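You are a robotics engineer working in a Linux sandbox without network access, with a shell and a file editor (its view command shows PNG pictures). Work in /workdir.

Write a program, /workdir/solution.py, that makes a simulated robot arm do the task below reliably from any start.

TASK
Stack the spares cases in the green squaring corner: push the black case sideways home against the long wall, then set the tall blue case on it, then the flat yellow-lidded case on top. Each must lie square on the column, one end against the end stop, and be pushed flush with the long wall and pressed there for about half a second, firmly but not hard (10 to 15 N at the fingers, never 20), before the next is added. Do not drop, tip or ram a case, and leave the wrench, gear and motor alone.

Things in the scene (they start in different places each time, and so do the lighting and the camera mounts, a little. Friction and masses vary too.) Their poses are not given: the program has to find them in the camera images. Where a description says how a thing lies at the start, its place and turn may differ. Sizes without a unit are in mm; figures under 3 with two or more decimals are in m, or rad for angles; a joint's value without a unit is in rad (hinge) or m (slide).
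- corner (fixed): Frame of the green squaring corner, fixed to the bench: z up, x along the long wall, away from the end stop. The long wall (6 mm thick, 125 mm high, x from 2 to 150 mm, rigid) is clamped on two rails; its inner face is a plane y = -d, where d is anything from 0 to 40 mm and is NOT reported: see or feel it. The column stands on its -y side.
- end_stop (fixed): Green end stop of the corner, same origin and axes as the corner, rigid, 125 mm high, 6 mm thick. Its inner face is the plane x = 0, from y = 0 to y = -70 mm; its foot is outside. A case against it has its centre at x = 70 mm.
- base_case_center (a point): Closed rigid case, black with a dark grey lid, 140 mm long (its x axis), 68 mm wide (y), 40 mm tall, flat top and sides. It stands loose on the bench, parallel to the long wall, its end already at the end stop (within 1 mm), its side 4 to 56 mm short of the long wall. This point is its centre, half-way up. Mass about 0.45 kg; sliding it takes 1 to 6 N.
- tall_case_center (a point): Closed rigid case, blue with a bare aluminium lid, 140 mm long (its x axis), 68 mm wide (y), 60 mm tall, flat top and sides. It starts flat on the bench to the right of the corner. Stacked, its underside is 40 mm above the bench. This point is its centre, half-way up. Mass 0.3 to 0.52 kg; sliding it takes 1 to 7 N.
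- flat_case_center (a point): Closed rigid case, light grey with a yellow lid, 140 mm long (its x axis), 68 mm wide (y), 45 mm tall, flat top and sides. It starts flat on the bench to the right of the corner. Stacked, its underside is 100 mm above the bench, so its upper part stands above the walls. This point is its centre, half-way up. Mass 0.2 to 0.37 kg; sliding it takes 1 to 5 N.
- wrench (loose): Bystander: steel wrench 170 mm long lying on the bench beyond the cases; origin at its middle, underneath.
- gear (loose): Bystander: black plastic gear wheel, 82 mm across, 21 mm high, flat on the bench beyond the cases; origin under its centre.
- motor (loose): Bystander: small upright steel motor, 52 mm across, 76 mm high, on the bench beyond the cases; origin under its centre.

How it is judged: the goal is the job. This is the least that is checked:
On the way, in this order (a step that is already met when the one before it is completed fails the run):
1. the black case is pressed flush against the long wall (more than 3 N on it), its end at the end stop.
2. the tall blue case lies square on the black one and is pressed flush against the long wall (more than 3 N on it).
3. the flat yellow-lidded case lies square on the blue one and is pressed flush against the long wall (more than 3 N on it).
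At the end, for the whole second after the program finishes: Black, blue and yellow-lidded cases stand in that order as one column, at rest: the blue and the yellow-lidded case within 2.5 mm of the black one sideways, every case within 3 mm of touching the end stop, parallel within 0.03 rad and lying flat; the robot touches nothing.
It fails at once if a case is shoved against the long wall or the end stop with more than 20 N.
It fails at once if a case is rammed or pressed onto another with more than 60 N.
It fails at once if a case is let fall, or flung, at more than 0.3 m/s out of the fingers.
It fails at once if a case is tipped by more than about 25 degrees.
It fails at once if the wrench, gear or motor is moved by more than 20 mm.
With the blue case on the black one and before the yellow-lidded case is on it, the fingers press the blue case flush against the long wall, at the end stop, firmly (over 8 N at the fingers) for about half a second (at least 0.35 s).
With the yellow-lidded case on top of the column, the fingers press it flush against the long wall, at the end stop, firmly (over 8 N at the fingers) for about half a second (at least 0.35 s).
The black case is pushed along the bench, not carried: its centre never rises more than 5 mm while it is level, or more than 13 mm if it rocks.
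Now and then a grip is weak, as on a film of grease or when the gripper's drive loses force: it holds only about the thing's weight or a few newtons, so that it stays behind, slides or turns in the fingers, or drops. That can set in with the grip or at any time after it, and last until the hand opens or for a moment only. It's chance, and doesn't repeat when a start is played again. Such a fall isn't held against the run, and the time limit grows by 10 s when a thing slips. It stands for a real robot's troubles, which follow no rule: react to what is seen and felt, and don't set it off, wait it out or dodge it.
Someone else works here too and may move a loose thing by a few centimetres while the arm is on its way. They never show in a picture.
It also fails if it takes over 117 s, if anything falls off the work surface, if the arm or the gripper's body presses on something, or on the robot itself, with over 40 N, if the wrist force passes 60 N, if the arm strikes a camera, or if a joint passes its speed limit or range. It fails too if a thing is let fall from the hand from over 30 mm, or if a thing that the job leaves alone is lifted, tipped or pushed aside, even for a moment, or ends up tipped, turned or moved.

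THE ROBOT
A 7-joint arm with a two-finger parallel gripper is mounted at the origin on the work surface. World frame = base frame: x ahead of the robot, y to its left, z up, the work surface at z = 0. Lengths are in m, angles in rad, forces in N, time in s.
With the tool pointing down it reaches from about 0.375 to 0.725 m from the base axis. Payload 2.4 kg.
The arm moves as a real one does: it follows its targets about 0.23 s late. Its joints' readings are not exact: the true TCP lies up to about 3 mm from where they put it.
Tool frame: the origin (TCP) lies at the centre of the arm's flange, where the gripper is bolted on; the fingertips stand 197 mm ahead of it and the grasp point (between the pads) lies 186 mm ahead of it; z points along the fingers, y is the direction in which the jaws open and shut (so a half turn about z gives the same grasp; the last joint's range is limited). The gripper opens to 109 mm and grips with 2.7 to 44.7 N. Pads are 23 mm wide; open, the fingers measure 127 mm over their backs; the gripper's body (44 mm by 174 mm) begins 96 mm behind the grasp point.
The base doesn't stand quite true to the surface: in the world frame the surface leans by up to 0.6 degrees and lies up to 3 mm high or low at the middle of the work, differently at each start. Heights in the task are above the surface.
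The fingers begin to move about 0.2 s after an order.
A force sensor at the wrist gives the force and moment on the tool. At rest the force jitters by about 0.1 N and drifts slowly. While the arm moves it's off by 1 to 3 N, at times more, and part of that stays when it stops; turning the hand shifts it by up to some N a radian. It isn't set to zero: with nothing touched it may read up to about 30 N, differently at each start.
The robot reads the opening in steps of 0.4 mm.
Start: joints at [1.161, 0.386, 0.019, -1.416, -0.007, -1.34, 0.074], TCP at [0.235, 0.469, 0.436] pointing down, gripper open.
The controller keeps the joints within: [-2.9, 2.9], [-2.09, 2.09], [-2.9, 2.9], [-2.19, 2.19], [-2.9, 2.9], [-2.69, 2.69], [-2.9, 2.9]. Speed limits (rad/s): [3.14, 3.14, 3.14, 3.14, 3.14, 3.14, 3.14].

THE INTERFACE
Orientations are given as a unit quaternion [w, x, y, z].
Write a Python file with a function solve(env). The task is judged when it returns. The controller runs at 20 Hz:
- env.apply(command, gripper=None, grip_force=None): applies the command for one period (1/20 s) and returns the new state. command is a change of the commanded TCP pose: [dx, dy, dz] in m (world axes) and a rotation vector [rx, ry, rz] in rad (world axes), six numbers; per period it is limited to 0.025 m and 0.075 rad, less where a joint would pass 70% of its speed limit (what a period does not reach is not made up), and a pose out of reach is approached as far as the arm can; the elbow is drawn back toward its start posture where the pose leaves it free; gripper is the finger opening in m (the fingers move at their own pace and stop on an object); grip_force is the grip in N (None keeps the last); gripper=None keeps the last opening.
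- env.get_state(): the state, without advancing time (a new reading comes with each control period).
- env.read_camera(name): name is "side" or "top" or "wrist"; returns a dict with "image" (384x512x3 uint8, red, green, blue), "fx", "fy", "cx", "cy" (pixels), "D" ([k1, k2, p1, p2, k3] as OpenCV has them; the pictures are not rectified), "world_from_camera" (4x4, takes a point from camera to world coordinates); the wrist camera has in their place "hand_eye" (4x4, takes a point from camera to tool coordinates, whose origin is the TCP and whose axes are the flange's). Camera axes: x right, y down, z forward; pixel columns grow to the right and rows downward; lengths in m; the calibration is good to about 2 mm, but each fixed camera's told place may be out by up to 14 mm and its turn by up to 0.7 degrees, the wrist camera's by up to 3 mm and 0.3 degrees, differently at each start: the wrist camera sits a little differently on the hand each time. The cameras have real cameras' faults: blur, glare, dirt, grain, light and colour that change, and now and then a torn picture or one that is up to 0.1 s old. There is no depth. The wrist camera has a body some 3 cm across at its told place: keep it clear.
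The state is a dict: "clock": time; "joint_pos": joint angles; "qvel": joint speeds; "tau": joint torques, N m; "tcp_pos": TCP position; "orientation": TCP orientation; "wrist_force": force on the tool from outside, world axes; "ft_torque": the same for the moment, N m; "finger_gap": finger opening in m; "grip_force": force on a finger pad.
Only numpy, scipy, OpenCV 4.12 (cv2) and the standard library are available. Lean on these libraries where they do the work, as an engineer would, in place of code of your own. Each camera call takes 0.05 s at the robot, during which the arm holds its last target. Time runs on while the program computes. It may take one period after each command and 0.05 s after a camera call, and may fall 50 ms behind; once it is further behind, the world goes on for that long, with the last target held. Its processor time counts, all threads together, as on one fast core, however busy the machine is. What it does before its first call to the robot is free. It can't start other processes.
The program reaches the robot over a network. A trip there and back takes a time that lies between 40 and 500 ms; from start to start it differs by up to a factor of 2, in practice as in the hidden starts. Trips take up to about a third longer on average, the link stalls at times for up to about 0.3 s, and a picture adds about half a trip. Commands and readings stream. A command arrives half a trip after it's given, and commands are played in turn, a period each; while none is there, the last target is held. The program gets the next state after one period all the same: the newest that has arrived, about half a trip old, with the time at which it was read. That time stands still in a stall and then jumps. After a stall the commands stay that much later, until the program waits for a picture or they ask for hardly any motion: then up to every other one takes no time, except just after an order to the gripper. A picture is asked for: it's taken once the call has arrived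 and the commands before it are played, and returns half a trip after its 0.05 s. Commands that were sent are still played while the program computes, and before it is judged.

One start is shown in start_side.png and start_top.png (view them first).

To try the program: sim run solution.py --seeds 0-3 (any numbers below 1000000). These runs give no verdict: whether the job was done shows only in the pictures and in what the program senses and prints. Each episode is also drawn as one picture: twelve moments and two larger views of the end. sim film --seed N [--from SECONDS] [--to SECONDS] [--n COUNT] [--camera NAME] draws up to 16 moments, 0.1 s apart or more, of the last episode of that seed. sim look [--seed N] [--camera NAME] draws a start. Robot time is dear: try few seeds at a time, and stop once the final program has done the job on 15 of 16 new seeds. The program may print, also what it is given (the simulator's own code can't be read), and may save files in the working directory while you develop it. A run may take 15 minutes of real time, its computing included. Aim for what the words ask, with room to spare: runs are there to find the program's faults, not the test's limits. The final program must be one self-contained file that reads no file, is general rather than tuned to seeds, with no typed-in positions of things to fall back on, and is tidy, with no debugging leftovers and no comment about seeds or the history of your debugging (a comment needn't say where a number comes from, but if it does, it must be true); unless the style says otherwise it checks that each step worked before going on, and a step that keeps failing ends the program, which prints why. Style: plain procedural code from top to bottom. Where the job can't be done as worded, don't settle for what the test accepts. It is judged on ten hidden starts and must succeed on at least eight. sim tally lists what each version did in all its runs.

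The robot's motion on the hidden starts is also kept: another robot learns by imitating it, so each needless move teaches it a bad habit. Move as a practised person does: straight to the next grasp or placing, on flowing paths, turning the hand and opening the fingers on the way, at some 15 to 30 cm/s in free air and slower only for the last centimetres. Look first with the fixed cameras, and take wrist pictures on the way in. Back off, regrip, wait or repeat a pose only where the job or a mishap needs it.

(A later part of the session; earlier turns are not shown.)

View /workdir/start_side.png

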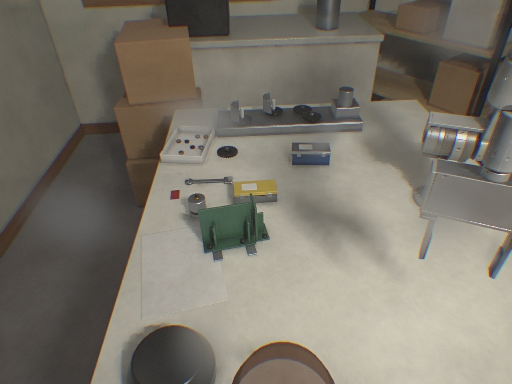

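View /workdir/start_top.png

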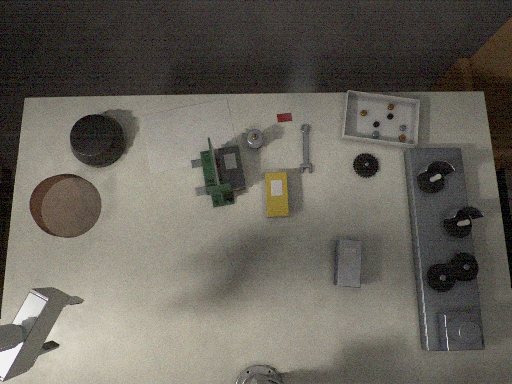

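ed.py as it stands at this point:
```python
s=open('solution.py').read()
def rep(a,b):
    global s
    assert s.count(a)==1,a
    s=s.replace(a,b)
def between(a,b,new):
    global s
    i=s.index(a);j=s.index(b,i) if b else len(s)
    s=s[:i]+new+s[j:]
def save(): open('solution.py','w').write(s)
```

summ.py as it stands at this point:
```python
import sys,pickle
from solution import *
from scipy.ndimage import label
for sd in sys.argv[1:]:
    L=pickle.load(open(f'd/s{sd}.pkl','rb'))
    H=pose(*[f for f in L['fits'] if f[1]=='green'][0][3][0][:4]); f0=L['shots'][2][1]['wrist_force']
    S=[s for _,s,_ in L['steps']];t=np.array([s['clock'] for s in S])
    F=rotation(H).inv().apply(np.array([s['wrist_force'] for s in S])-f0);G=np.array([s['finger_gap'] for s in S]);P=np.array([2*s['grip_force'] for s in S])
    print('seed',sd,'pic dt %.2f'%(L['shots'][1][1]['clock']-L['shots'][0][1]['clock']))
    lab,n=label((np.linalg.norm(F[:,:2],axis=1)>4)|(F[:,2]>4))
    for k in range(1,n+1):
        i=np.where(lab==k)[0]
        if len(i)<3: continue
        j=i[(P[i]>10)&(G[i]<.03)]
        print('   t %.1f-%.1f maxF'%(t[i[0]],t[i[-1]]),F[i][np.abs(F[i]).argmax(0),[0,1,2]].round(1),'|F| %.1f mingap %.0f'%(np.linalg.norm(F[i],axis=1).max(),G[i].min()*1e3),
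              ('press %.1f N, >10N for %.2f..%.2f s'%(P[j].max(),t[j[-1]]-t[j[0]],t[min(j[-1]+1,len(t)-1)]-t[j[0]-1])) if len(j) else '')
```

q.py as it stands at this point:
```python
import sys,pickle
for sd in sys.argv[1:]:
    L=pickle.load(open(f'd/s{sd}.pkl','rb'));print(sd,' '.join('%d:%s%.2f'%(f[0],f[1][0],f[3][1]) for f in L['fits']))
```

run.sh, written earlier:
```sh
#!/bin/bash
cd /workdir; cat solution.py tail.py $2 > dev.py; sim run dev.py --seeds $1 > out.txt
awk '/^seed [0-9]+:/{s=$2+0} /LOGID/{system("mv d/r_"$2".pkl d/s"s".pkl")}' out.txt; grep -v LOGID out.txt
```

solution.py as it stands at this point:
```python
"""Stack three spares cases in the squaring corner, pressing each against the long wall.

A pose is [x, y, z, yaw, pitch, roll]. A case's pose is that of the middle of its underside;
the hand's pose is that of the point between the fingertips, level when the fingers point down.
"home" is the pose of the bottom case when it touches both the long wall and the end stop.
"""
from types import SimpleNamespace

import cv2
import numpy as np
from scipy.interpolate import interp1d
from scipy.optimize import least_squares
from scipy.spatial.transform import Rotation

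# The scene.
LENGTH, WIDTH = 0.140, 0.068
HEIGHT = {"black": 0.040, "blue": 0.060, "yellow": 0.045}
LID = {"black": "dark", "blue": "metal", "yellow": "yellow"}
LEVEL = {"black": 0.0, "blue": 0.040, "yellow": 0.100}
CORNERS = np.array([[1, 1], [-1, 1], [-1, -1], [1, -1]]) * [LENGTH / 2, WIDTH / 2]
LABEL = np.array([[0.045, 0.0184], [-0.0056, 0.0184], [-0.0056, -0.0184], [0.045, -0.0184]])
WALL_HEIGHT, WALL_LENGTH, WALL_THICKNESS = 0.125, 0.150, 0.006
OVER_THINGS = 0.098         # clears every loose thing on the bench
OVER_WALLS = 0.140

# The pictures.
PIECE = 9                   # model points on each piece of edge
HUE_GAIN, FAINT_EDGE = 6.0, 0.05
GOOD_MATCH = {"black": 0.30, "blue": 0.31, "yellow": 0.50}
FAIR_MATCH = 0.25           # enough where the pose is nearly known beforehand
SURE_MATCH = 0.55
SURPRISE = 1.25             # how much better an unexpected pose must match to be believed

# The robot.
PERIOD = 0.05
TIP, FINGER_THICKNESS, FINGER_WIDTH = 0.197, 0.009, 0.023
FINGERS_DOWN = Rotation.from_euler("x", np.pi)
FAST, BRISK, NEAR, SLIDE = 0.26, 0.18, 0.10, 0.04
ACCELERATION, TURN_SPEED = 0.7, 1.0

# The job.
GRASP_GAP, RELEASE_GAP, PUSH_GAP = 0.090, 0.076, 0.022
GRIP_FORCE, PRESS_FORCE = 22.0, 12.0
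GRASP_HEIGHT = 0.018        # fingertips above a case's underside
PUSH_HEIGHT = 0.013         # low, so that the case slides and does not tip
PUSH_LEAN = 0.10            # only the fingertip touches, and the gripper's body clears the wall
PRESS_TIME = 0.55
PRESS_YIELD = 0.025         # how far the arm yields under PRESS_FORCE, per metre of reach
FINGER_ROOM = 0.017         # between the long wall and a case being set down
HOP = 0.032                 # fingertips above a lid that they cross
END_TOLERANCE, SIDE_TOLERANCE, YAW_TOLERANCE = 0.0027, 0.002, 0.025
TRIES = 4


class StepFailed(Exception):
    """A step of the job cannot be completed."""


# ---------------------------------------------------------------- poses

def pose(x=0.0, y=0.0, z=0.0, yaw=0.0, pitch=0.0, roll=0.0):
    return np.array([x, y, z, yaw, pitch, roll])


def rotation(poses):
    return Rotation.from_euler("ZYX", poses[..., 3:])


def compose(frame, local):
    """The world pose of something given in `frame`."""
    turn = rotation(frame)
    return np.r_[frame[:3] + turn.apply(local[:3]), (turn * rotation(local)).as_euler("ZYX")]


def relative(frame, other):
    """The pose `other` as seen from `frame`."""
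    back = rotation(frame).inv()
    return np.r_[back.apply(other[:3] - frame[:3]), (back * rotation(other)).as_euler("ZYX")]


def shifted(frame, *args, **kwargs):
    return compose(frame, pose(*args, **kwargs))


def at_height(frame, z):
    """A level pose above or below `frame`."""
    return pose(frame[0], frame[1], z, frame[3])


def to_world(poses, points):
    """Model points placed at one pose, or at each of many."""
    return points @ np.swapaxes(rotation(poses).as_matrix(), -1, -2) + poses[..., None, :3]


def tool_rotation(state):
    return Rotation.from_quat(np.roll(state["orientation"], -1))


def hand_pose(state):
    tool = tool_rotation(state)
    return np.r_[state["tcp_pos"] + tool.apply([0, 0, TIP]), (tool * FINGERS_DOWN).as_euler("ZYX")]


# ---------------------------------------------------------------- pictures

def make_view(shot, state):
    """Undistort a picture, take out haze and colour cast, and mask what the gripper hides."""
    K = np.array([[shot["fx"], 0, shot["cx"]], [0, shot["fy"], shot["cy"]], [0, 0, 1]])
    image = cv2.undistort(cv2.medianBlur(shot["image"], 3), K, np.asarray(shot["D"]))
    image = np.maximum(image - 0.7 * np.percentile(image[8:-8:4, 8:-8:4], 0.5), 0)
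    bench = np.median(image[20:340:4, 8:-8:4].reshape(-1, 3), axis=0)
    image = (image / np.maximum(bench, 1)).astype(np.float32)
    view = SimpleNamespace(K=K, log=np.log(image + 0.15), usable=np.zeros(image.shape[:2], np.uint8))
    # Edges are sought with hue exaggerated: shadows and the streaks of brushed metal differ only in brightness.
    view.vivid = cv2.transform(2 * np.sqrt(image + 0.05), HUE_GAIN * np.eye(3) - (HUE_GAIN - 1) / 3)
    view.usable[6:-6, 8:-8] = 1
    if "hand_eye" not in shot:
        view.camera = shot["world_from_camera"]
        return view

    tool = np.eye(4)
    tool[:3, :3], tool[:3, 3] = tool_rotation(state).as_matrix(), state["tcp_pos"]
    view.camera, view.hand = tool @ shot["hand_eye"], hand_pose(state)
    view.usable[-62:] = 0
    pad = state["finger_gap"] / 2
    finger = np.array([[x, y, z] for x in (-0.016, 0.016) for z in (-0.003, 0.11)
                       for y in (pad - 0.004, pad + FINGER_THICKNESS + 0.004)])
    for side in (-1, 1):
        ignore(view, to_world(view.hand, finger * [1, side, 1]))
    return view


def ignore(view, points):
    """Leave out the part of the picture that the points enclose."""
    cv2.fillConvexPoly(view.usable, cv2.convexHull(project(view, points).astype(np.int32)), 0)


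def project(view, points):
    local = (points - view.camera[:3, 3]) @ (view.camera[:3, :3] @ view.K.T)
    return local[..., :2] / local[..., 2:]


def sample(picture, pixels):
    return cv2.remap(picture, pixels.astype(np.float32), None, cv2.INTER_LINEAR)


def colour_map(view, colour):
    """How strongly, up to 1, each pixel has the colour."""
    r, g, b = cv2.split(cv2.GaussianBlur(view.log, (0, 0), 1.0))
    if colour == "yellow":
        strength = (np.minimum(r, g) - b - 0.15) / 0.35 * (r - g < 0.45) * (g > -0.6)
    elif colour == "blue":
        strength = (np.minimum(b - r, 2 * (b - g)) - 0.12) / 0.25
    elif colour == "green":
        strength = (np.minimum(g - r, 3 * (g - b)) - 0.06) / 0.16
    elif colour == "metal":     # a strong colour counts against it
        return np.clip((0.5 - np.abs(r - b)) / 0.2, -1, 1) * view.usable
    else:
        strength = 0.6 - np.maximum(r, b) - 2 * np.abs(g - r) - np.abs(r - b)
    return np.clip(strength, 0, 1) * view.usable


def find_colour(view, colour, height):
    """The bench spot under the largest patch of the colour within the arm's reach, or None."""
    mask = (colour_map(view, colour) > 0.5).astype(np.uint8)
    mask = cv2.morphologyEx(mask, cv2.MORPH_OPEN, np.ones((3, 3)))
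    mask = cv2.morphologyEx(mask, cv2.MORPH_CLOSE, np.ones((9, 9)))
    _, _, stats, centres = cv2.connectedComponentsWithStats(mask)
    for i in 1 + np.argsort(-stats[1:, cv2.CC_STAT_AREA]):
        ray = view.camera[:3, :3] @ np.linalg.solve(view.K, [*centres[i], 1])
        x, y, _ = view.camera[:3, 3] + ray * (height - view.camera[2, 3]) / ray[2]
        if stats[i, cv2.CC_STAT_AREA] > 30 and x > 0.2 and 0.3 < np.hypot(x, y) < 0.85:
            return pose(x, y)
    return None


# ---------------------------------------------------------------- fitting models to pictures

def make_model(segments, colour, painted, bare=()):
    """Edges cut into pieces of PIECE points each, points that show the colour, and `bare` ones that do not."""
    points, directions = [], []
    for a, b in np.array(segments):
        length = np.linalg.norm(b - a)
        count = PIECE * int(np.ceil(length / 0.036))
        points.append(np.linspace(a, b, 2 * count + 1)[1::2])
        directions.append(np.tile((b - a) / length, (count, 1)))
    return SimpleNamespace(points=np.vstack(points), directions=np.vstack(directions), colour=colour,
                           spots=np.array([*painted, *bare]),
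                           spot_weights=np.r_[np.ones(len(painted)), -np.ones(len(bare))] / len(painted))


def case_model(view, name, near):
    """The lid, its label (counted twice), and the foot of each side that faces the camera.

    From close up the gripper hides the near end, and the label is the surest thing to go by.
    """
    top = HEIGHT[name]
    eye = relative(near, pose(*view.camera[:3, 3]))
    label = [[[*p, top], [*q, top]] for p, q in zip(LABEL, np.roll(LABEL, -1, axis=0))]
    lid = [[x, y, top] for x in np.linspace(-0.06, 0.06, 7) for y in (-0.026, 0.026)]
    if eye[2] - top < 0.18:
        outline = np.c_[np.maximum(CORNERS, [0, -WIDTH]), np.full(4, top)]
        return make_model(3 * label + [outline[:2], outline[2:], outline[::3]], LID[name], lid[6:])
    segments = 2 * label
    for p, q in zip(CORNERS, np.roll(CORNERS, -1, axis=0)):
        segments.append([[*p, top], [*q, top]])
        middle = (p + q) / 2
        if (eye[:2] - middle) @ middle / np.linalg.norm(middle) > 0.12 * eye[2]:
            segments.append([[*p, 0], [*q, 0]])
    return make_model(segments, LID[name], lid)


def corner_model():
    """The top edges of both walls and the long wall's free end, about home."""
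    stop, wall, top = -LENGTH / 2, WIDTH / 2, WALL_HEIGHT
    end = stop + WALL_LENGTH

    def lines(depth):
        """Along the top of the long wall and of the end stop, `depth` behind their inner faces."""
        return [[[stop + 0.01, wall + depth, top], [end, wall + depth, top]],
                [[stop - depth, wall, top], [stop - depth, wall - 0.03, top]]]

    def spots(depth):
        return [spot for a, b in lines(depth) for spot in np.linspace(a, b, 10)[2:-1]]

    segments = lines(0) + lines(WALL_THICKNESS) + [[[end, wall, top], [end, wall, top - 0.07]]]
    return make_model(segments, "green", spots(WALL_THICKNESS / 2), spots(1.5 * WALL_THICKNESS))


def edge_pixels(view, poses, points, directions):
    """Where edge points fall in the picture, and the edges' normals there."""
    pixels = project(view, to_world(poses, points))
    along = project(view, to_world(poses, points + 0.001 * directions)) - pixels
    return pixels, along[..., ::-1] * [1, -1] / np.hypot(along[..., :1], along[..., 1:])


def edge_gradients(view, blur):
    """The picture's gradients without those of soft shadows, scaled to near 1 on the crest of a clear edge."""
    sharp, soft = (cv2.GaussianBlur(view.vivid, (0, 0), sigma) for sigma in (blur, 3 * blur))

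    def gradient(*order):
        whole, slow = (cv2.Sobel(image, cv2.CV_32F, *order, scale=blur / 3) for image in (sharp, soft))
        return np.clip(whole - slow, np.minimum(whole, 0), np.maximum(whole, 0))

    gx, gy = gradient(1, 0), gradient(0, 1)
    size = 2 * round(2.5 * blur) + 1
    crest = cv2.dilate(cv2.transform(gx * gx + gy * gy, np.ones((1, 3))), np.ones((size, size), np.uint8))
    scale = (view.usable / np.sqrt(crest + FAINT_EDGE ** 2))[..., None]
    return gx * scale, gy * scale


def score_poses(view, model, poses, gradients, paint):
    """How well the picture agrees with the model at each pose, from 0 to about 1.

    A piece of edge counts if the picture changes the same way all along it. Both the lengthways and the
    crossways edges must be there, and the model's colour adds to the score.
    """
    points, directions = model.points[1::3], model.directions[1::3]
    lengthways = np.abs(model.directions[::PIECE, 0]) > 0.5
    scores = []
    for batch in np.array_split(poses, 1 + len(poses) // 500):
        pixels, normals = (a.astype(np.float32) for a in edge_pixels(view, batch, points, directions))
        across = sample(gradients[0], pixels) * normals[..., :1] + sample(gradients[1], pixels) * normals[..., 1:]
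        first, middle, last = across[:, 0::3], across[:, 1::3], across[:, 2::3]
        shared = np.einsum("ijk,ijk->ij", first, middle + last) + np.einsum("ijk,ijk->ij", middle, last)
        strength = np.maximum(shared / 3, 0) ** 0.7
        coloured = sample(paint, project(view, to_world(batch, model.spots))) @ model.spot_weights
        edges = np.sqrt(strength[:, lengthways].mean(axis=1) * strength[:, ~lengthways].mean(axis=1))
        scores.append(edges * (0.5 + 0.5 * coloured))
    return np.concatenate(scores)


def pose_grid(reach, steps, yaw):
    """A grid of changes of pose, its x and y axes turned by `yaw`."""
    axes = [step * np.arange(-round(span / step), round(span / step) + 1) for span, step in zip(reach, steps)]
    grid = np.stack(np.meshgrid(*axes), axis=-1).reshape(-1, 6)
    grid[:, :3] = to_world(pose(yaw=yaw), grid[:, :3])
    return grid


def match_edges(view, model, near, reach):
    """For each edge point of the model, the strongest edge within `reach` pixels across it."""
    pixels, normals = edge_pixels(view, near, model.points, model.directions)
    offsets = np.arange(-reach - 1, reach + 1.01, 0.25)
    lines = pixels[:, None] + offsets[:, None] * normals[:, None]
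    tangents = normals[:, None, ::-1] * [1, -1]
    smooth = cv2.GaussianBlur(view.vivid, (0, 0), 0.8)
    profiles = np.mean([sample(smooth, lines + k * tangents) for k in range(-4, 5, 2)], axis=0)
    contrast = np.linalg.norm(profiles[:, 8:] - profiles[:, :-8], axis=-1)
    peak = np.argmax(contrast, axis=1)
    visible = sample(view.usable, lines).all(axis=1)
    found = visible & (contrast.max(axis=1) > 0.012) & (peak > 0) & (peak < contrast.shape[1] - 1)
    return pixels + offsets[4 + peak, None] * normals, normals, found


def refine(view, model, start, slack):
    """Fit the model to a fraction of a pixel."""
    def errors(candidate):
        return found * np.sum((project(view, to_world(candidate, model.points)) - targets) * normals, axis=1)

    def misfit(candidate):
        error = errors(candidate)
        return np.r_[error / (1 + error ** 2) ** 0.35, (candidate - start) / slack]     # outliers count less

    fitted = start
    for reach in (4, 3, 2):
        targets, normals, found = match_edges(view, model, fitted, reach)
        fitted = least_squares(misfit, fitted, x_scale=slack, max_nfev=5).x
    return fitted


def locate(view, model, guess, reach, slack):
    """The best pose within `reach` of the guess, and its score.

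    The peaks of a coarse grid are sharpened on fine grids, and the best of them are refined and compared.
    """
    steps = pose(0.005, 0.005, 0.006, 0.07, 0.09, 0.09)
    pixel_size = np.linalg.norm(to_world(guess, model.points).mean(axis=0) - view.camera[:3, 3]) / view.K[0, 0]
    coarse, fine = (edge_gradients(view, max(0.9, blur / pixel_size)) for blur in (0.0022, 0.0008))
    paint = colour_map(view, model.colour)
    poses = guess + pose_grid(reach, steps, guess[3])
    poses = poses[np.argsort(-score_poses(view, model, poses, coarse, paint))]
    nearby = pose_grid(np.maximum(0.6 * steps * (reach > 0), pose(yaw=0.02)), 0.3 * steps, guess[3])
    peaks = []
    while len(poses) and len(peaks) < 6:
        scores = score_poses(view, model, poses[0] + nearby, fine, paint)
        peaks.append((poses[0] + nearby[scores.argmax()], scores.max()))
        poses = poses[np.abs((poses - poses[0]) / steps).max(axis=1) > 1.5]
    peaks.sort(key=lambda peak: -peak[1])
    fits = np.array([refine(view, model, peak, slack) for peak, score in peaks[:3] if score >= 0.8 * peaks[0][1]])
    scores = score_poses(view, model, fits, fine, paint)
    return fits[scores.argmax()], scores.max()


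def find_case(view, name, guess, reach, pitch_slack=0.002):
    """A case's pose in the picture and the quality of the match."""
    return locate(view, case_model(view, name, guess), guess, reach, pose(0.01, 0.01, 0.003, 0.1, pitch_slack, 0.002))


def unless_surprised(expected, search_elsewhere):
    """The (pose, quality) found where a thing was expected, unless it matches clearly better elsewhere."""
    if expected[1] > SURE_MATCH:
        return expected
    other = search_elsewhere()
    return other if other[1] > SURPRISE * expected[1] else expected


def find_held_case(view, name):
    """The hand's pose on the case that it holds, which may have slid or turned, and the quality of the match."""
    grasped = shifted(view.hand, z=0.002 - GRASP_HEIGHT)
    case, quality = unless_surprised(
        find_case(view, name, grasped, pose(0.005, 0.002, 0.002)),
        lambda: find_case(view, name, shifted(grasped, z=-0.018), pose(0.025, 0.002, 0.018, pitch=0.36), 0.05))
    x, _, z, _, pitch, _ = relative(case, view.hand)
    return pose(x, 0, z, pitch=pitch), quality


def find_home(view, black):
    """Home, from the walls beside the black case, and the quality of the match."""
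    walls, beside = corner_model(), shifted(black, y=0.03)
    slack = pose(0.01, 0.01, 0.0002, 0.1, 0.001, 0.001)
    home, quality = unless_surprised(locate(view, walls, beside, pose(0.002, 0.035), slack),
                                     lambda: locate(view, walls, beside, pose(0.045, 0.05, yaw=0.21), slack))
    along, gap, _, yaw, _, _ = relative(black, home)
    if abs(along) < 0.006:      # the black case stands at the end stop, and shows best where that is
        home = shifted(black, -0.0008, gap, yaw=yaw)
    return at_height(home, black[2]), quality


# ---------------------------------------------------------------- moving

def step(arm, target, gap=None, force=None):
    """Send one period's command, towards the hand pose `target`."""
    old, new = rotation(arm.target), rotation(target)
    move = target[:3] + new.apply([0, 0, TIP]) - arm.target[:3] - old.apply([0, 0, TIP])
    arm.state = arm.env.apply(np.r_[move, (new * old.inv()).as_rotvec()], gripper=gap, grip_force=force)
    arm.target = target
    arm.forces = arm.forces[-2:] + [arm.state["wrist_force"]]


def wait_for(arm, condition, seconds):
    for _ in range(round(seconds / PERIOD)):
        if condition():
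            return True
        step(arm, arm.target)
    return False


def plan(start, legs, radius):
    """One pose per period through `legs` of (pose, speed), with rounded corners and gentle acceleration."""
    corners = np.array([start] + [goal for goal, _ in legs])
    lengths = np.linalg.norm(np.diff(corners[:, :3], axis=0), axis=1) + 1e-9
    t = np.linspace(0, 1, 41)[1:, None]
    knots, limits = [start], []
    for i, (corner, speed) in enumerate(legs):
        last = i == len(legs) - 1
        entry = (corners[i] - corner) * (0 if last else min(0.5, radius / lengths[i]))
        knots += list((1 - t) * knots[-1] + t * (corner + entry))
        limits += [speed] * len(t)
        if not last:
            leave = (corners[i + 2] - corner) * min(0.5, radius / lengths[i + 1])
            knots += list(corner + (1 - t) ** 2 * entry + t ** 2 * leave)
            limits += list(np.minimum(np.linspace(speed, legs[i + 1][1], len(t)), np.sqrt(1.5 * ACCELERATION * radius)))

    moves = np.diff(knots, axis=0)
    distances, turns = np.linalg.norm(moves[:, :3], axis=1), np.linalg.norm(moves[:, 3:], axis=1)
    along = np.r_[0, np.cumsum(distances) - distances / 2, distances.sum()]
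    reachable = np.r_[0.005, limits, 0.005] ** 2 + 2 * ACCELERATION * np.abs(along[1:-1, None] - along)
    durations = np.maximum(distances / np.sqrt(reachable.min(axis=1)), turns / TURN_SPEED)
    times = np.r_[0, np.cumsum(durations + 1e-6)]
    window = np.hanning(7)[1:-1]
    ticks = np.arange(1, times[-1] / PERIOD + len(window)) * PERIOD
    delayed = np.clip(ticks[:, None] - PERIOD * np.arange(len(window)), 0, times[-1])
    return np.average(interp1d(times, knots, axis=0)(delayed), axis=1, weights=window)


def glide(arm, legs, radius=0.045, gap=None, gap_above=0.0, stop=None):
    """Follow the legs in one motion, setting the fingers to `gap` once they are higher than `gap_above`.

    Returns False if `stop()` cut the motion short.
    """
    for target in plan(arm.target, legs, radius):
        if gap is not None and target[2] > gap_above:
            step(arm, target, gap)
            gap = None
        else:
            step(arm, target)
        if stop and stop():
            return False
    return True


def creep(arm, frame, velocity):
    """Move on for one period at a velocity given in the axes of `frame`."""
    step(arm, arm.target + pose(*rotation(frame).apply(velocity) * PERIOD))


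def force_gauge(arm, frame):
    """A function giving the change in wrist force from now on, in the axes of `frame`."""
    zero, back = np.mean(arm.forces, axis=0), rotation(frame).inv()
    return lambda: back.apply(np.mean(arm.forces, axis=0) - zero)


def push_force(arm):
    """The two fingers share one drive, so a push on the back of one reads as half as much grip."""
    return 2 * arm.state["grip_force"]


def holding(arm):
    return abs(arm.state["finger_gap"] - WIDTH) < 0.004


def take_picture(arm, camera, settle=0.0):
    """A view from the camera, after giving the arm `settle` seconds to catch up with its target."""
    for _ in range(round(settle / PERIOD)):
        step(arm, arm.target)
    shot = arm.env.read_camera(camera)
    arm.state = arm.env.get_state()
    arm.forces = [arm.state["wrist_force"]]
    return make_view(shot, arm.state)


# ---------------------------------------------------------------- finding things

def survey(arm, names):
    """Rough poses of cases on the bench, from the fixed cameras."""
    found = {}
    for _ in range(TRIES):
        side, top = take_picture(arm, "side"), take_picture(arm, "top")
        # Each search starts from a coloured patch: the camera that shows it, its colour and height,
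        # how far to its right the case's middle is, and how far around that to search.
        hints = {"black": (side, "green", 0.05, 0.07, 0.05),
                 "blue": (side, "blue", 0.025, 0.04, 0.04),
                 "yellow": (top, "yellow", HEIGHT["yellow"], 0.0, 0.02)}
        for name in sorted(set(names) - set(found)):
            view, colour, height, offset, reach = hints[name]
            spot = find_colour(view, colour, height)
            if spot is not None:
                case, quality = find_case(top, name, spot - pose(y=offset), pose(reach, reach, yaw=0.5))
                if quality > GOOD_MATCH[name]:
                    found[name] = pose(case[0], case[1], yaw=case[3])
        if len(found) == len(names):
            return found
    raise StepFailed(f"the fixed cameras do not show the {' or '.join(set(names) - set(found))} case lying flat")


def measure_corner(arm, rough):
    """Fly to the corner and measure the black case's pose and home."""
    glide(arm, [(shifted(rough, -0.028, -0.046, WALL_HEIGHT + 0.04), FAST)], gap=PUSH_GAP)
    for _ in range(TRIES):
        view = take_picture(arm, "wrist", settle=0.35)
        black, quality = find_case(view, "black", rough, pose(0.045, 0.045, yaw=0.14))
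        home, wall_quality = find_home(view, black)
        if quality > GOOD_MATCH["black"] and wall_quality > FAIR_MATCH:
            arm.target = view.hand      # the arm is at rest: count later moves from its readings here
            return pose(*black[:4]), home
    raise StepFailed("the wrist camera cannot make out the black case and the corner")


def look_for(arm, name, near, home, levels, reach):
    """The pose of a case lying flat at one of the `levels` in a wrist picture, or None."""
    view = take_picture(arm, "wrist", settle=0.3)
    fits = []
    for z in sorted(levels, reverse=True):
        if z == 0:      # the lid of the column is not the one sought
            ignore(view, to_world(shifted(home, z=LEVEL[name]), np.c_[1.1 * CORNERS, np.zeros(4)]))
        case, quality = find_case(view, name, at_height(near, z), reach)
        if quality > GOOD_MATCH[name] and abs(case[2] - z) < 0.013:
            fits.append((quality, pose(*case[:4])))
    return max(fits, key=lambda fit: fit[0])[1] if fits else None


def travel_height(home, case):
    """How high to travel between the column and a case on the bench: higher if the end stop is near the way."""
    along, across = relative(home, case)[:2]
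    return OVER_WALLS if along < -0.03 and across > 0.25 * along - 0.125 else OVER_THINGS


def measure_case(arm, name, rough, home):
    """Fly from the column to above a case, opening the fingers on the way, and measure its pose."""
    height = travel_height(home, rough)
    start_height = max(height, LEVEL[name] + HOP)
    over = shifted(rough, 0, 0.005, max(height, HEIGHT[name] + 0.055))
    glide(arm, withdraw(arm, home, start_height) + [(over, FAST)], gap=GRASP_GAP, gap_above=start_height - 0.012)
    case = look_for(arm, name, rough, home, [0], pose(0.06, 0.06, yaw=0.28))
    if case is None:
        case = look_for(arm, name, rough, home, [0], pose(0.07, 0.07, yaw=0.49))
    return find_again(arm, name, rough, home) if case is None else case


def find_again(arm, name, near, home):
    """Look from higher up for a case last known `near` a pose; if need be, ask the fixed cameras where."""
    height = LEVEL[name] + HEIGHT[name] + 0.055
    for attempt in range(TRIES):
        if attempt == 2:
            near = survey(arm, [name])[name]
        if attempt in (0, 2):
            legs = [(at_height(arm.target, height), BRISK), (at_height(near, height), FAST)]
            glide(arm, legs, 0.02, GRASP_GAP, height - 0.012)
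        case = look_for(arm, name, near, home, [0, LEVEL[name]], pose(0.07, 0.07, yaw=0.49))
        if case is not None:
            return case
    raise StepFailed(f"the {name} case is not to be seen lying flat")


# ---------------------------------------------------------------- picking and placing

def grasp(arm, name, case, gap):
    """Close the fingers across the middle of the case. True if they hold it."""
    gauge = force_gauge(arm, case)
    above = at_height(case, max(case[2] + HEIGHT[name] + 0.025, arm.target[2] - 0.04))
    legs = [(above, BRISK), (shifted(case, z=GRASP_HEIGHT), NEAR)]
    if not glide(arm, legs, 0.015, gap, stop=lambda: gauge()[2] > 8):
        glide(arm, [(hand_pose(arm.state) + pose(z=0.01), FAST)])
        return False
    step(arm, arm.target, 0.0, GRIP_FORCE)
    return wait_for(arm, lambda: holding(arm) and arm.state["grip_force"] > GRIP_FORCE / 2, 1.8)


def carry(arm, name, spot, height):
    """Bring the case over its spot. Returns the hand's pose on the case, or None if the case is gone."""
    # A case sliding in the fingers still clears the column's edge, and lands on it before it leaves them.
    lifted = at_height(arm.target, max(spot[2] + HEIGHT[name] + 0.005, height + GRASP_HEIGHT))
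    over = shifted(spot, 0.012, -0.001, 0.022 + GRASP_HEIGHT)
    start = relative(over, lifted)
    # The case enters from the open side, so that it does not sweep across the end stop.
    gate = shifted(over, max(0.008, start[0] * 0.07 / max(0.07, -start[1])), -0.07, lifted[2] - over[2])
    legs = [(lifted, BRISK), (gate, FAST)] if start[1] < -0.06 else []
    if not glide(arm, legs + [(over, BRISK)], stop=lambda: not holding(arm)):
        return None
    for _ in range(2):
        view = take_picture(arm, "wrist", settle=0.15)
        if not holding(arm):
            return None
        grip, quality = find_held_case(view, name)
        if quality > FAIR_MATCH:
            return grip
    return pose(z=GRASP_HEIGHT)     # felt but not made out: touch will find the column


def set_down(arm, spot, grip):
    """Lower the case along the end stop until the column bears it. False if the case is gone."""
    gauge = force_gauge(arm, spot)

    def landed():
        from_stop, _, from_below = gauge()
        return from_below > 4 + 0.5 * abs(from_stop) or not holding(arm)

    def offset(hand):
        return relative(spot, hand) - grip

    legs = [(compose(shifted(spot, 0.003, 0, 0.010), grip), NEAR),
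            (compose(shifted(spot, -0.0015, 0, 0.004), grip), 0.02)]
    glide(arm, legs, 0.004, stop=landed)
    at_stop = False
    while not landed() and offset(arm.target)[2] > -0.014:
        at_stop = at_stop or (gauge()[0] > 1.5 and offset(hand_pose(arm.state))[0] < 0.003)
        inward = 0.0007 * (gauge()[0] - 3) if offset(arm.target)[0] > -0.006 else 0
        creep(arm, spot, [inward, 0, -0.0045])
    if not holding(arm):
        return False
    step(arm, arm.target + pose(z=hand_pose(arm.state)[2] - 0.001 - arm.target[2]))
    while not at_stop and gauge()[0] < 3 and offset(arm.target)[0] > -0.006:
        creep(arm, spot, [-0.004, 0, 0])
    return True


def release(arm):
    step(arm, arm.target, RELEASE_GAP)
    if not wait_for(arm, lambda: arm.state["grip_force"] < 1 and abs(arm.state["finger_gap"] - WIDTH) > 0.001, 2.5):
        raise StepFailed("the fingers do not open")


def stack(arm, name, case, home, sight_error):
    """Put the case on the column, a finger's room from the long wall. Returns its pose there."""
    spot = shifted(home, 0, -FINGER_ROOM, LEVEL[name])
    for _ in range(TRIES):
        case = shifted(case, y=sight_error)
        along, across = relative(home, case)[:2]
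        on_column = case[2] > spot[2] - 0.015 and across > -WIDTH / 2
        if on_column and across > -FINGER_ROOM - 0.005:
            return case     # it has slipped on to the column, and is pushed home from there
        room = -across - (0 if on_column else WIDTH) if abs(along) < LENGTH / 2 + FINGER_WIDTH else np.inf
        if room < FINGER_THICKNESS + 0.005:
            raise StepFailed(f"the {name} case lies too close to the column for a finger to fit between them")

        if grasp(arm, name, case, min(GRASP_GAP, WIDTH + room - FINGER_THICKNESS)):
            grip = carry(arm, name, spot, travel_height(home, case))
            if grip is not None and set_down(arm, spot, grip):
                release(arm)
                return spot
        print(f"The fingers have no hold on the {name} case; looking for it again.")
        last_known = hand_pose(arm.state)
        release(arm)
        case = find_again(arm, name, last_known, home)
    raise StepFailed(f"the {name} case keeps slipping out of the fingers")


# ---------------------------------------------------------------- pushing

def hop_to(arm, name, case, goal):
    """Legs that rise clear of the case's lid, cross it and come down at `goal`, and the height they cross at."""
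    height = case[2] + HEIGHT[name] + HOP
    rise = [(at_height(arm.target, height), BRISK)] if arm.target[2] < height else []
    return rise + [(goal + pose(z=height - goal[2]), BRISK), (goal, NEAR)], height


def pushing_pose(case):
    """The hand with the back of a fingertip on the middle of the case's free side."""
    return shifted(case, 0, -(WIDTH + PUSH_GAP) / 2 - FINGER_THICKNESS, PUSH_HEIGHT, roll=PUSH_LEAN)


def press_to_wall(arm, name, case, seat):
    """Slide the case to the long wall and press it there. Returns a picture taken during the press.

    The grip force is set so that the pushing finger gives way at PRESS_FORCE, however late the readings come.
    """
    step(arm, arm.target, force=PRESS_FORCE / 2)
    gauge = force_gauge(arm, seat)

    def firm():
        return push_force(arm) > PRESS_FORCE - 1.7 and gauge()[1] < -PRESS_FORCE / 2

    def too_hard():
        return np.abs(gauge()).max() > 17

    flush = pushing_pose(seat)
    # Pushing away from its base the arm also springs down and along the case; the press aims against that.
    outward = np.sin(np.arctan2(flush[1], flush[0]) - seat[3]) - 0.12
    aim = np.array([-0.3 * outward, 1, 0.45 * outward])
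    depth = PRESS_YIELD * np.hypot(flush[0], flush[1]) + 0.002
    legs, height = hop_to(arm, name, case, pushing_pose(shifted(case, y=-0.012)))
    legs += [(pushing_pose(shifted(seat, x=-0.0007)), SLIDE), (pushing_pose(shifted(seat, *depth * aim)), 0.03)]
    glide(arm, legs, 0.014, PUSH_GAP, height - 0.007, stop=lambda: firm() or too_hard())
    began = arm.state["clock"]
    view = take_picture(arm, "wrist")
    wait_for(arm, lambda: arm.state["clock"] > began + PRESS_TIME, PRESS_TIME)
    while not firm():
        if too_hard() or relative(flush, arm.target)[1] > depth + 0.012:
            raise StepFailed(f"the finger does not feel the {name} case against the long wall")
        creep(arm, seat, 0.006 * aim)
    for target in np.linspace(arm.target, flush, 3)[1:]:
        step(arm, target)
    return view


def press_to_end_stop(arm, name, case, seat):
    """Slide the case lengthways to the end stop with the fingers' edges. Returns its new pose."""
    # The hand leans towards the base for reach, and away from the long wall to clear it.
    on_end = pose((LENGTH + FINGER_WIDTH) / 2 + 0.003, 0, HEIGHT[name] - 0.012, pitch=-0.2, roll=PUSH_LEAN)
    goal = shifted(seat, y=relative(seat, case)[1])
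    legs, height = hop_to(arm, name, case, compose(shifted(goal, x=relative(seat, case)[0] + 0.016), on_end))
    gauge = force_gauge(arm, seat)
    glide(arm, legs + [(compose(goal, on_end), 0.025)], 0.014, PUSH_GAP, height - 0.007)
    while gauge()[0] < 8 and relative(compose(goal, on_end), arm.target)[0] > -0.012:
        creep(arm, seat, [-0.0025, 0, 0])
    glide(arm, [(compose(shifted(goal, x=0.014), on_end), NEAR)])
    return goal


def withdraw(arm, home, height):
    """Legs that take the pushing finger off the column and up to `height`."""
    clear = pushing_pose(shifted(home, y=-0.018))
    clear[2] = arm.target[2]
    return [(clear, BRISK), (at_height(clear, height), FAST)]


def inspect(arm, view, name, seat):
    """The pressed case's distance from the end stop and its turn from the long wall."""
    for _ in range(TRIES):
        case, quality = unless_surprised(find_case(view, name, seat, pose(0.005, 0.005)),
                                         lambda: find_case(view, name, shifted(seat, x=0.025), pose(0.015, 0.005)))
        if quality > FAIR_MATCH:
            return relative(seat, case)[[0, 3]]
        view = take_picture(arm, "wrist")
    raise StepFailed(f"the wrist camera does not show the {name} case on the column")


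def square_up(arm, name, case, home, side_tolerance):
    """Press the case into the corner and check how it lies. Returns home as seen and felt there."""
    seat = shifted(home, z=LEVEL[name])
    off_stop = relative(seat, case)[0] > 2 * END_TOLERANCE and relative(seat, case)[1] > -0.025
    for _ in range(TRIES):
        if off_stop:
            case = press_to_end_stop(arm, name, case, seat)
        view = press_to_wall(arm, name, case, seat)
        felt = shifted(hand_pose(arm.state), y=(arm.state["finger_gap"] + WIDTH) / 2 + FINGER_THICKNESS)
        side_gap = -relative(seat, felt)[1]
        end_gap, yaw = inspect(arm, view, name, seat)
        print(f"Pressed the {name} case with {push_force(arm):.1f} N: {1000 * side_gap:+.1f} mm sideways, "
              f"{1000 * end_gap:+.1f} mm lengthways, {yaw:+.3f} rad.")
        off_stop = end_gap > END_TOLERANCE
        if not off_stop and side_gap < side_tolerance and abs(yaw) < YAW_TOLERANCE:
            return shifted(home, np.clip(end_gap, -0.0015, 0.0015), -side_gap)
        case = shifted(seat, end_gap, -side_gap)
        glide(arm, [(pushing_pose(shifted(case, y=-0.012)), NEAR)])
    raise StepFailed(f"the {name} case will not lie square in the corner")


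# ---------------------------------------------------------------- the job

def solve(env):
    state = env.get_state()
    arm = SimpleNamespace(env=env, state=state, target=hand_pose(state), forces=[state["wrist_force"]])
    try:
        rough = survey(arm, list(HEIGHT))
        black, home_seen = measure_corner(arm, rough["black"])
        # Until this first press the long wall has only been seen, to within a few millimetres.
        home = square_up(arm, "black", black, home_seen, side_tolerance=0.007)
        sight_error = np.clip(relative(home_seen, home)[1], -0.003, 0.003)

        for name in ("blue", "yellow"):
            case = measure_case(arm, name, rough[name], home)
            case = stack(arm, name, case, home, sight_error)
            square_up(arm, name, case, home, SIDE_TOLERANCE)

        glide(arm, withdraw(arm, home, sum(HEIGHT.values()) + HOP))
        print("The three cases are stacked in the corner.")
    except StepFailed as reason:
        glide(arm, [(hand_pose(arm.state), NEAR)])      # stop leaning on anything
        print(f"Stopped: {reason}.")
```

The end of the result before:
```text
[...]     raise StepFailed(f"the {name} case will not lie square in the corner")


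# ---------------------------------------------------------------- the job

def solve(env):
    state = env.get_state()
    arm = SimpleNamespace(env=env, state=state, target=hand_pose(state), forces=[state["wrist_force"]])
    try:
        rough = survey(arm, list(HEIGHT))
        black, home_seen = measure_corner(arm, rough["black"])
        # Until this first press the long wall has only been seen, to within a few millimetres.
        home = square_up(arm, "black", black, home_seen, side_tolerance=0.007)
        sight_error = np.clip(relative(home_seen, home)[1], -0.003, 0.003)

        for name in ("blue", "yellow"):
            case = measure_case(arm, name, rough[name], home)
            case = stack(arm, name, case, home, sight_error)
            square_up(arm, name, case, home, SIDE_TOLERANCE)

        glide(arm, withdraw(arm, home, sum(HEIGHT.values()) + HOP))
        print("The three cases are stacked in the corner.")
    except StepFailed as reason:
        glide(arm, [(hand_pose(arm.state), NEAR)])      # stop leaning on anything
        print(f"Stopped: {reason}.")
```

```bash
cd /workdir; python3 - <<'E'
from ed import *
rep("PRESS_TIME = 0.55\n","")
between('''    began = arm.state["clock"]''',"def press_to_end_stop",'''    wait_for(arm, firm, 0.3)
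    while not firm():
        if too_hard() or relative(flush, arm.target)[1] > depth + 0.012:
            raise StepFailed(f"the finger does not feel the {name} case against the long wall")
        creep(arm, seat, 0.006 * aim)
    for _ in range(2):
        step(arm, arm.target)
    felt = shifted(hand_pose(arm.state), y=(arm.state["finger_gap"] + WIDTH) / 2 + FINGER_THICKNESS)
    glide(arm, [(pushing_pose(shifted(seat, *0.25 * depth * aim)), BRISK)])
    return -relative(seat, felt)[1], push_force(arm)


''')
rep('''press it there. Returns a picture taken during the press.

    The grip force is set so that the pushing finger gives way at PRESS_FORCE, however late the readings come.
''','''press it there. Returns how far short of `seat` it stops, and the force.

    The grip force is set so that the pushing finger gives way at PRESS_FORCE. The order to ease off is given
    soon after the force is felt; with the lag of the link and the arm, the press lasts a good half second.
''')
between("        view = press_to_wall(",'        print(f"Pressed','''        side_gap, force = press_to_wall(arm, name, case, seat)
        end_gap, yaw = inspect(arm, name, seat)
''')
rep("{push_force(arm):.1f} N","{force:.1f} N")
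rep("def inspect(arm, view, name","def inspect(arm, name")
rep('''[[0, 3]]
        view = take_picture(arm, "wrist")
''',"[[0, 3]]\n")
rep("        case, quality = unless_surprised(find_case(view, name, seat",'        view = take_picture(arm, "wrist")\n        case, quality = unless_surprised(find_case(view, name, seat')
rep("def find_colour(view, colour, height):","def find_colour(view, colour, height, strength):")
rep("(colour_map(view, colour) > 0.5)","(colour_map(view, colour) > strength)")
rep("    found = {}\n    for _ in range","    found = {}\n    for attempt in range")
rep("find_colour(view, colour, height)\n","find_colour(view, colour, height, 0.5 ** (attempt + 1))\n")
rep('''    for _ in range(TRIES):
        view = take_picture(arm, "wrist", settle=0.35)
        black, quality = find_case(view, "black", rough, pose(0.045, 0.045, yaw=0.14))''','''    for attempt in range(TRIES):
        view = take_picture(arm, "wrist", settle=0.35)
        black, quality = find_case(view, "black", rough, WIDE_SEARCH if attempt else pose(0.045, 0.045, yaw=0.14))''')
rep('if quality > GOOD_MATCH["black"] and wall_quality > FAIR_MATCH:','if min(quality, wall_quality) > GOOD_MATCH["black"]:')
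rep('"black": 0.30','"black": 0.32')
import ed; ed.s=ed.s.replace("pose(0.07, 0.07, yaw=0.49)","WIDE_SEARCH")
rep("\n# The robot.","WIDE_SEARCH = np.array([0.07, 0.07, 0, 0.49, 0, 0])\n\n# The robot.")
rep("SURE_MATCH = 0.55\n","SURE_MATCH = 0.55           # no need to look elsewhere\n")
rep("side_tolerance=0.007","side_tolerance=0.008")
save()
E
awk 'length>120{print FILENAME": "FNR}' solution.py; ./run.sh 17-18; python3 summ.py 17 18; python3 q.py 17 18;  sed -n 326,522p solution.py
```

```text
seed 17: ran (42.4 s, 1.54 s of it while the program computed)
  peaks (forces smoothed over 0.04 s; joint_speed as a share of its limit): {'wrist_N': 13.88, 'joint_speed': 0.17}
  printed:
    Pressed the black case with 12.2 N: +1.2 mm sideways, -0.0 mm lengthways, +0.004 rad.
    Pressed the blue case with 12.1 N: +0.3 mm sideways, -1.1 mm lengthways, +0.010 rad.
    Pressed the yellow case with 12.0 N: +0.8 mm sideways, +1.5 mm lengthways, +0.004 rad.
    The three cases are stacked in the corner.
seed 18: ran (39.65 s, 1.44 s of it while the program computed)
  peaks (forces smoothed over 0.04 s; joint_speed as a share of its limit): {'wrist_N': 16.67, 'joint_speed': 0.35}; upsets: ['tall_case was moved 35 mm at 5.8 s']
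  printed:
    Pressed the black case with 12.6 N: -0.1 mm sideways, -0.2 mm lengthways, -0.002 rad.
    Pressed the blue case with 11.9 N: +0.2 mm sideways, -1.7 mm lengthways, +0.002 rad.
    Pressed the yellow case with 11.9 N: +0.3 mm sideways, -0.8 mm lengthways, -0.001 rad.
    The three cases are stacked in the corner.
seed 17 drawn, picture: /workdir/pics/film_30_17.png
seed 18 drawn, picture: /workdir/pics/film_30_18.png
2 run
seed 17 pic dt 0.38
   t 7.4-9.3 maxF [  2.2 -12.6   6.2] |F| 13.1 mingap 13 press 12.2 N, >10N for 0.63..1.28 s
   t 14.7-15.0 maxF [-1.3  1.7  7.4] |F| 7.7 mingap 68 
   t 20.6-20.9 maxF [ 3.  -1.2  7.9] |F| 8.2 mingap 68 
   t 24.2-26.0 maxF [ -1.3 -12.4   4.8] |F| 12.5 mingap 16 press 12.1 N, >10N for 0.66..1.24 s
   t 30.4-30.8 maxF [-0.4  0.4  7.6] |F| 7.6 mingap 68 
   t 35.1-35.7 maxF [6.2 1.9 9.9] |F| 10.7 mingap 68 
   t 38.6-40.5 maxF [ -3.2 -12.    4.9] |F| 12.4 mingap 16 press 12.1 N, >10N for 0.65..1.28 s
seed 18 pic dt 0.37
   t 7.7-9.3 maxF [  2.1 -12.3   7.1] |F| 14.2 mingap 16 press 12.6 N, >10N for 0.56..1.15 s
   t 13.7-13.9 maxF [-1.7  1.5  5. ] |F| 5.4 mingap 68 
   t 18.2-19.4 maxF [ 6.1 -0.8 16.5] |F| 16.5 mingap 68 
   t 22.6-24.2 maxF [  2.3 -11.9   4.6] |F| 12.2 mingap 17 press 11.9 N, >10N for 0.56..1.17 s
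   t 27.9-28.3 maxF [0.4 0.4 8.2] |F| 8.2 mingap 68 
   t 32.1-33.0 maxF [ 4.8  0.9 16.6] |F| 16.8 mingap 68 
   t 36.1-37.7 maxF [  2.2 -12.   -2.2] |F| 12.2 mingap 18 press 11.9 N, >10N for 0.53..1.13 s
17 1:d0.55 1:m0.60 1:y0.74 2:d0.64 2:g0.71 3:d0.83 4:m0.57 5:m0.48 5:m0.48 6:m0.72 7:y0.88 8:y0.74 9:y0.76
18 1:d0.66 1:m0.64 1:y0.77 2:d0.61 2:g0.76 3:d0.68 4:m0.57 5:m0.46 5:m0.46 6:m0.72 7:y0.84 8:y0.68 9:y0.88
        scores = score_poses(view, model, poses[0] + nearby, fine, paint)
        peaks.append((poses[0] + nearby[scores.argmax()], scores.max()))
        poses = poses[np.abs((poses - poses[0]) / steps).max(axis=1) > 1.5]
    peaks.sort(key=lambda peak: -peak[1])
    fits = np.array([refine(view, model, peak, slack) for peak, score in peaks[:3] if score >= 0.8 * peaks[0][1]])
    scores = score_poses(view, model, fits, fine, paint)
    return fits[scores.argmax()], scores.max()


def find_case(view, name, guess, reach, pitch_slack=0.002):
    """A case's pose in the picture and the quality of the match."""
    return locate(view, case_model(view, name, guess), guess, reach, pose(0.01, 0.01, 0.003, 0.1, pitch_slack, 0.002))


def unless_surprised(expected, search_elsewhere):
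    """The (pose, quality) found where a thing was expected, unless it matches clearly better elsewhere."""
    if expected[1] > SURE_MATCH:
        return expected
    other = search_elsewhere()
    return other if other[1] > SURPRISE * expected[1] else expected


def find_held_case(view, name):
    """The hand's pose on the case that it holds, which may have slid or turned, and the quality of the match."""
    grasped = shifted(view.hand, z=0.002 - GRASP_HEIGHT)
    case, quality = unless_surprised(
        find_case(view, name, grasped, pose(0.005, 0.002, 0.002)),
        lambda: find_case(view, name, shifted(grasped, z=-0.018), pose(0.025, 0.002, 0.018, pitch=0.36), 0.05))
    x, _, z, _, pitch, _ = relative(case, view.hand)
    return pose(x, 0, z, pitch=pitch), quality


def find_home(view, black):
    """Home, from the walls beside the black case, and the quality of the match."""
    walls, beside = corner_model(), shifted(black, y=0.03)
    slack = pose(0.01, 0.01, 0.0002, 0.1, 0.001, 0.001)
    home, quality = unless_surprised(locate(view, walls, beside, pose(0.002, 0.035), slack),
                                     lambda: locate(view, walls, beside, pose(0.045, 0.05, yaw=0.21), slack))
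    along, gap, _, yaw, _, _ = relative(black, home)
    if abs(along) < 0.006:      # the black case stands at the end stop, and shows best where that is
        home = shifted(black, -0.0008, gap, yaw=yaw)
    return at_height(home, black[2]), quality


# ---------------------------------------------------------------- moving

def step(arm, target, gap=None, force=None):
    """Send one period's command, towards the hand pose `target`."""
    old, new = rotation(arm.target), rotation(target)
    move = target[:3] + new.apply([0, 0, TIP]) - arm.target[:3] - old.apply([0, 0, TIP])
    arm.state = arm.env.apply(np.r_[move, (new * old.inv()).as_rotvec()], gripper=gap, grip_force=force)
    arm.target = target
    arm.forces = arm.forces[-2:] + [arm.state["wrist_force"]]


def wait_for(arm, condition, seconds):
    for _ in range(round(seconds / PERIOD)):
        if condition():
            return True
        step(arm, arm.target)
    return False


def plan(start, legs, radius):
    """One pose per period through `legs` of (pose, speed), with rounded corners and gentle acceleration."""
    corners = np.array([start] + [goal for goal, _ in legs])
    lengths = np.linalg.norm(np.diff(corners[:, :3], axis=0), axis=1) + 1e-9
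    t = np.linspace(0, 1, 41)[1:, None]
    knots, limits = [start], []
    for i, (corner, speed) in enumerate(legs):
        last = i == len(legs) - 1
        entry = (corners[i] - corner) * (0 if last else min(0.5, radius / lengths[i]))
        knots += list((1 - t) * knots[-1] + t * (corner + entry))
        limits += [speed] * len(t)
        if not last:
            leave = (corners[i + 2] - corner) * min(0.5, radius / lengths[i + 1])
            knots += list(corner + (1 - t) ** 2 * entry + t ** 2 * leave)
            limits += list(np.minimum(np.linspace(speed, legs[i + 1][1], len(t)), np.sqrt(1.5 * ACCELERATION * radius)))

    moves = np.diff(knots, axis=0)
    distances, turns = np.linalg.norm(moves[:, :3], axis=1), np.linalg.norm(moves[:, 3:], axis=1)
    along = np.r_[0, np.cumsum(distances) - distances / 2, distances.sum()]
    reachable = np.r_[0.005, limits, 0.005] ** 2 + 2 * ACCELERATION * np.abs(along[1:-1, None] - along)
    durations = np.maximum(distances / np.sqrt(reachable.min(axis=1)), turns / TURN_SPEED)
    times = np.r_[0, np.cumsum(durations + 1e-6)]
    window = np.hanning(7)[1:-1]
    ticks = np.arange(1, times[-1] / PERIOD + len(window)) * PERIOD
    delayed = np.clip(ticks[:, None] - PERIOD * np.arange(len(window)), 0, times[-1])
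    return np.average(interp1d(times, knots, axis=0)(delayed), axis=1, weights=window)


def glide(arm, legs, radius=0.045, gap=None, gap_above=0.0, stop=None):
    """Follow the legs in one motion, setting the fingers to `gap` once they are higher than `gap_above`.

    Returns False if `stop()` cut the motion short.
    """
    for target in plan(arm.target, legs, radius):
        if gap is not None and target[2] > gap_above:
            step(arm, target, gap)
            gap = None
        else:
            step(arm, target)
        if stop and stop():
            return False
    return True


def creep(arm, frame, velocity):
    """Move on for one period at a velocity given in the axes of `frame`."""
    step(arm, arm.target + pose(*rotation(frame).apply(velocity) * PERIOD))


def force_gauge(arm, frame):
    """A function giving the change in wrist force from now on, in the axes of `frame`."""
    zero, back = np.mean(arm.forces, axis=0), rotation(frame).inv()
    return lambda: back.apply(np.mean(arm.forces, axis=0) - zero)


def push_force(arm):
    """The two fingers share one drive, so a push on the back of one reads as half as much grip."""
    return 2 * arm.state["grip_force"]


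def holding(arm):
    return abs(arm.state["finger_gap"] - WIDTH) < 0.004


def take_picture(arm, camera, settle=0.0):
    """A view from the camera, after giving the arm `settle` seconds to catch up with its target."""
    for _ in range(round(settle / PERIOD)):
        step(arm, arm.target)
    shot = arm.env.read_camera(camera)
    arm.state = arm.env.get_state()
    arm.forces = [arm.state["wrist_force"]]
    return make_view(shot, arm.state)


# ---------------------------------------------------------------- finding things

def survey(arm, names):
    """Rough poses of cases on the bench, from the fixed cameras."""
    found = {}
    for attempt in range(TRIES):
        side, top = take_picture(arm, "side"), take_picture(arm, "top")
        # Each search starts from a coloured patch: the camera that shows it, its colour and height,
        # how far to its right the case's middle is, and how far around that to search.
        hints = {"black": (side, "green", 0.05, 0.07, 0.05),
                 "blue": (side, "blue", 0.025, 0.04, 0.04),
                 "yellow": (top, "yellow", HEIGHT["yellow"], 0.0, 0.02)}
        for name in sorted(set(names) - set(found)):
            view, colour, height, offset, reach = hints[name]
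            spot = find_colour(view, colour, height, 0.5 ** (attempt + 1))
            if spot is not None:
                case, quality = find_case(top, name, spot - pose(y=offset), pose(reach, reach, yaw=0.5))
                if quality > GOOD_MATCH[name]:
                    found[name] = pose(case[0], case[1], yaw=case[3])
        if len(found) == len(names):
            return found
    raise StepFailed(f"the fixed cameras do not show the {' or '.join(set(names) - set(found))} case lying flat")


def measure_corner(arm, rough):
    """Fly to the corner and measure the black case's pose and home."""
    glide(arm, [(shifted(rough, -0.028, -0.046, WALL_HEIGHT + 0.04), FAST)], gap=PUSH_GAP)
    for attempt in range(TRIES):
        view = take_picture(arm, "wrist", settle=0.35)
        black, quality = find_case(view, "black", rough, WIDE_SEARCH if attempt else pose(0.045, 0.045, yaw=0.14))
        home, wall_quality = find_home(view, black)
        if min(quality, wall_quality) > GOOD_MATCH["black"]:
            arm.target = view.hand      # the arm is at rest: count later moves from its readings here
            return pose(*black[:4]), home
    raise StepFailed("the wrist camera cannot make out the black case and the corner")


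def look_for(arm, name, near, home, levels, reach):
    """The pose of a case lying flat at one of the `levels` in a wrist picture, or None."""
    view = take_picture(arm, "wrist", settle=0.3)
    fits = []
    for z in sorted(levels, reverse=True):
        if z == 0:      # the lid of the column is not the one sought
            ignore(view, to_world(shifted(home, z=LEVEL[name]), np.c_[1.1 * CORNERS, np.zeros(4)]))
        case, quality = find_case(view, name, at_height(near, z), reach)
        if quality > GOOD_MATCH[name] and abs(case[2] - z) < 0.013:
            fits.append((quality, pose(*case[:4])))
    return max(fits, key=lambda fit: fit[0])[1] if fits else None


def travel_height(home, case):
    """How high to travel between the column and a case on the bench: higher if the end stop is near the way."""
    along, across = relative(home, case)[:2]
    return OVER_WALLS if along < -0.03 and across > 0.25 * along - 0.125 else OVER_THINGS


def measure_case(arm, name, rough, home):
    """Fly from the column to above a case, opening the fingers on the way, and measure its pose."""
    height = travel_height(home, rough)
    start_height = max(height, LEVEL[name] + HOP)
```

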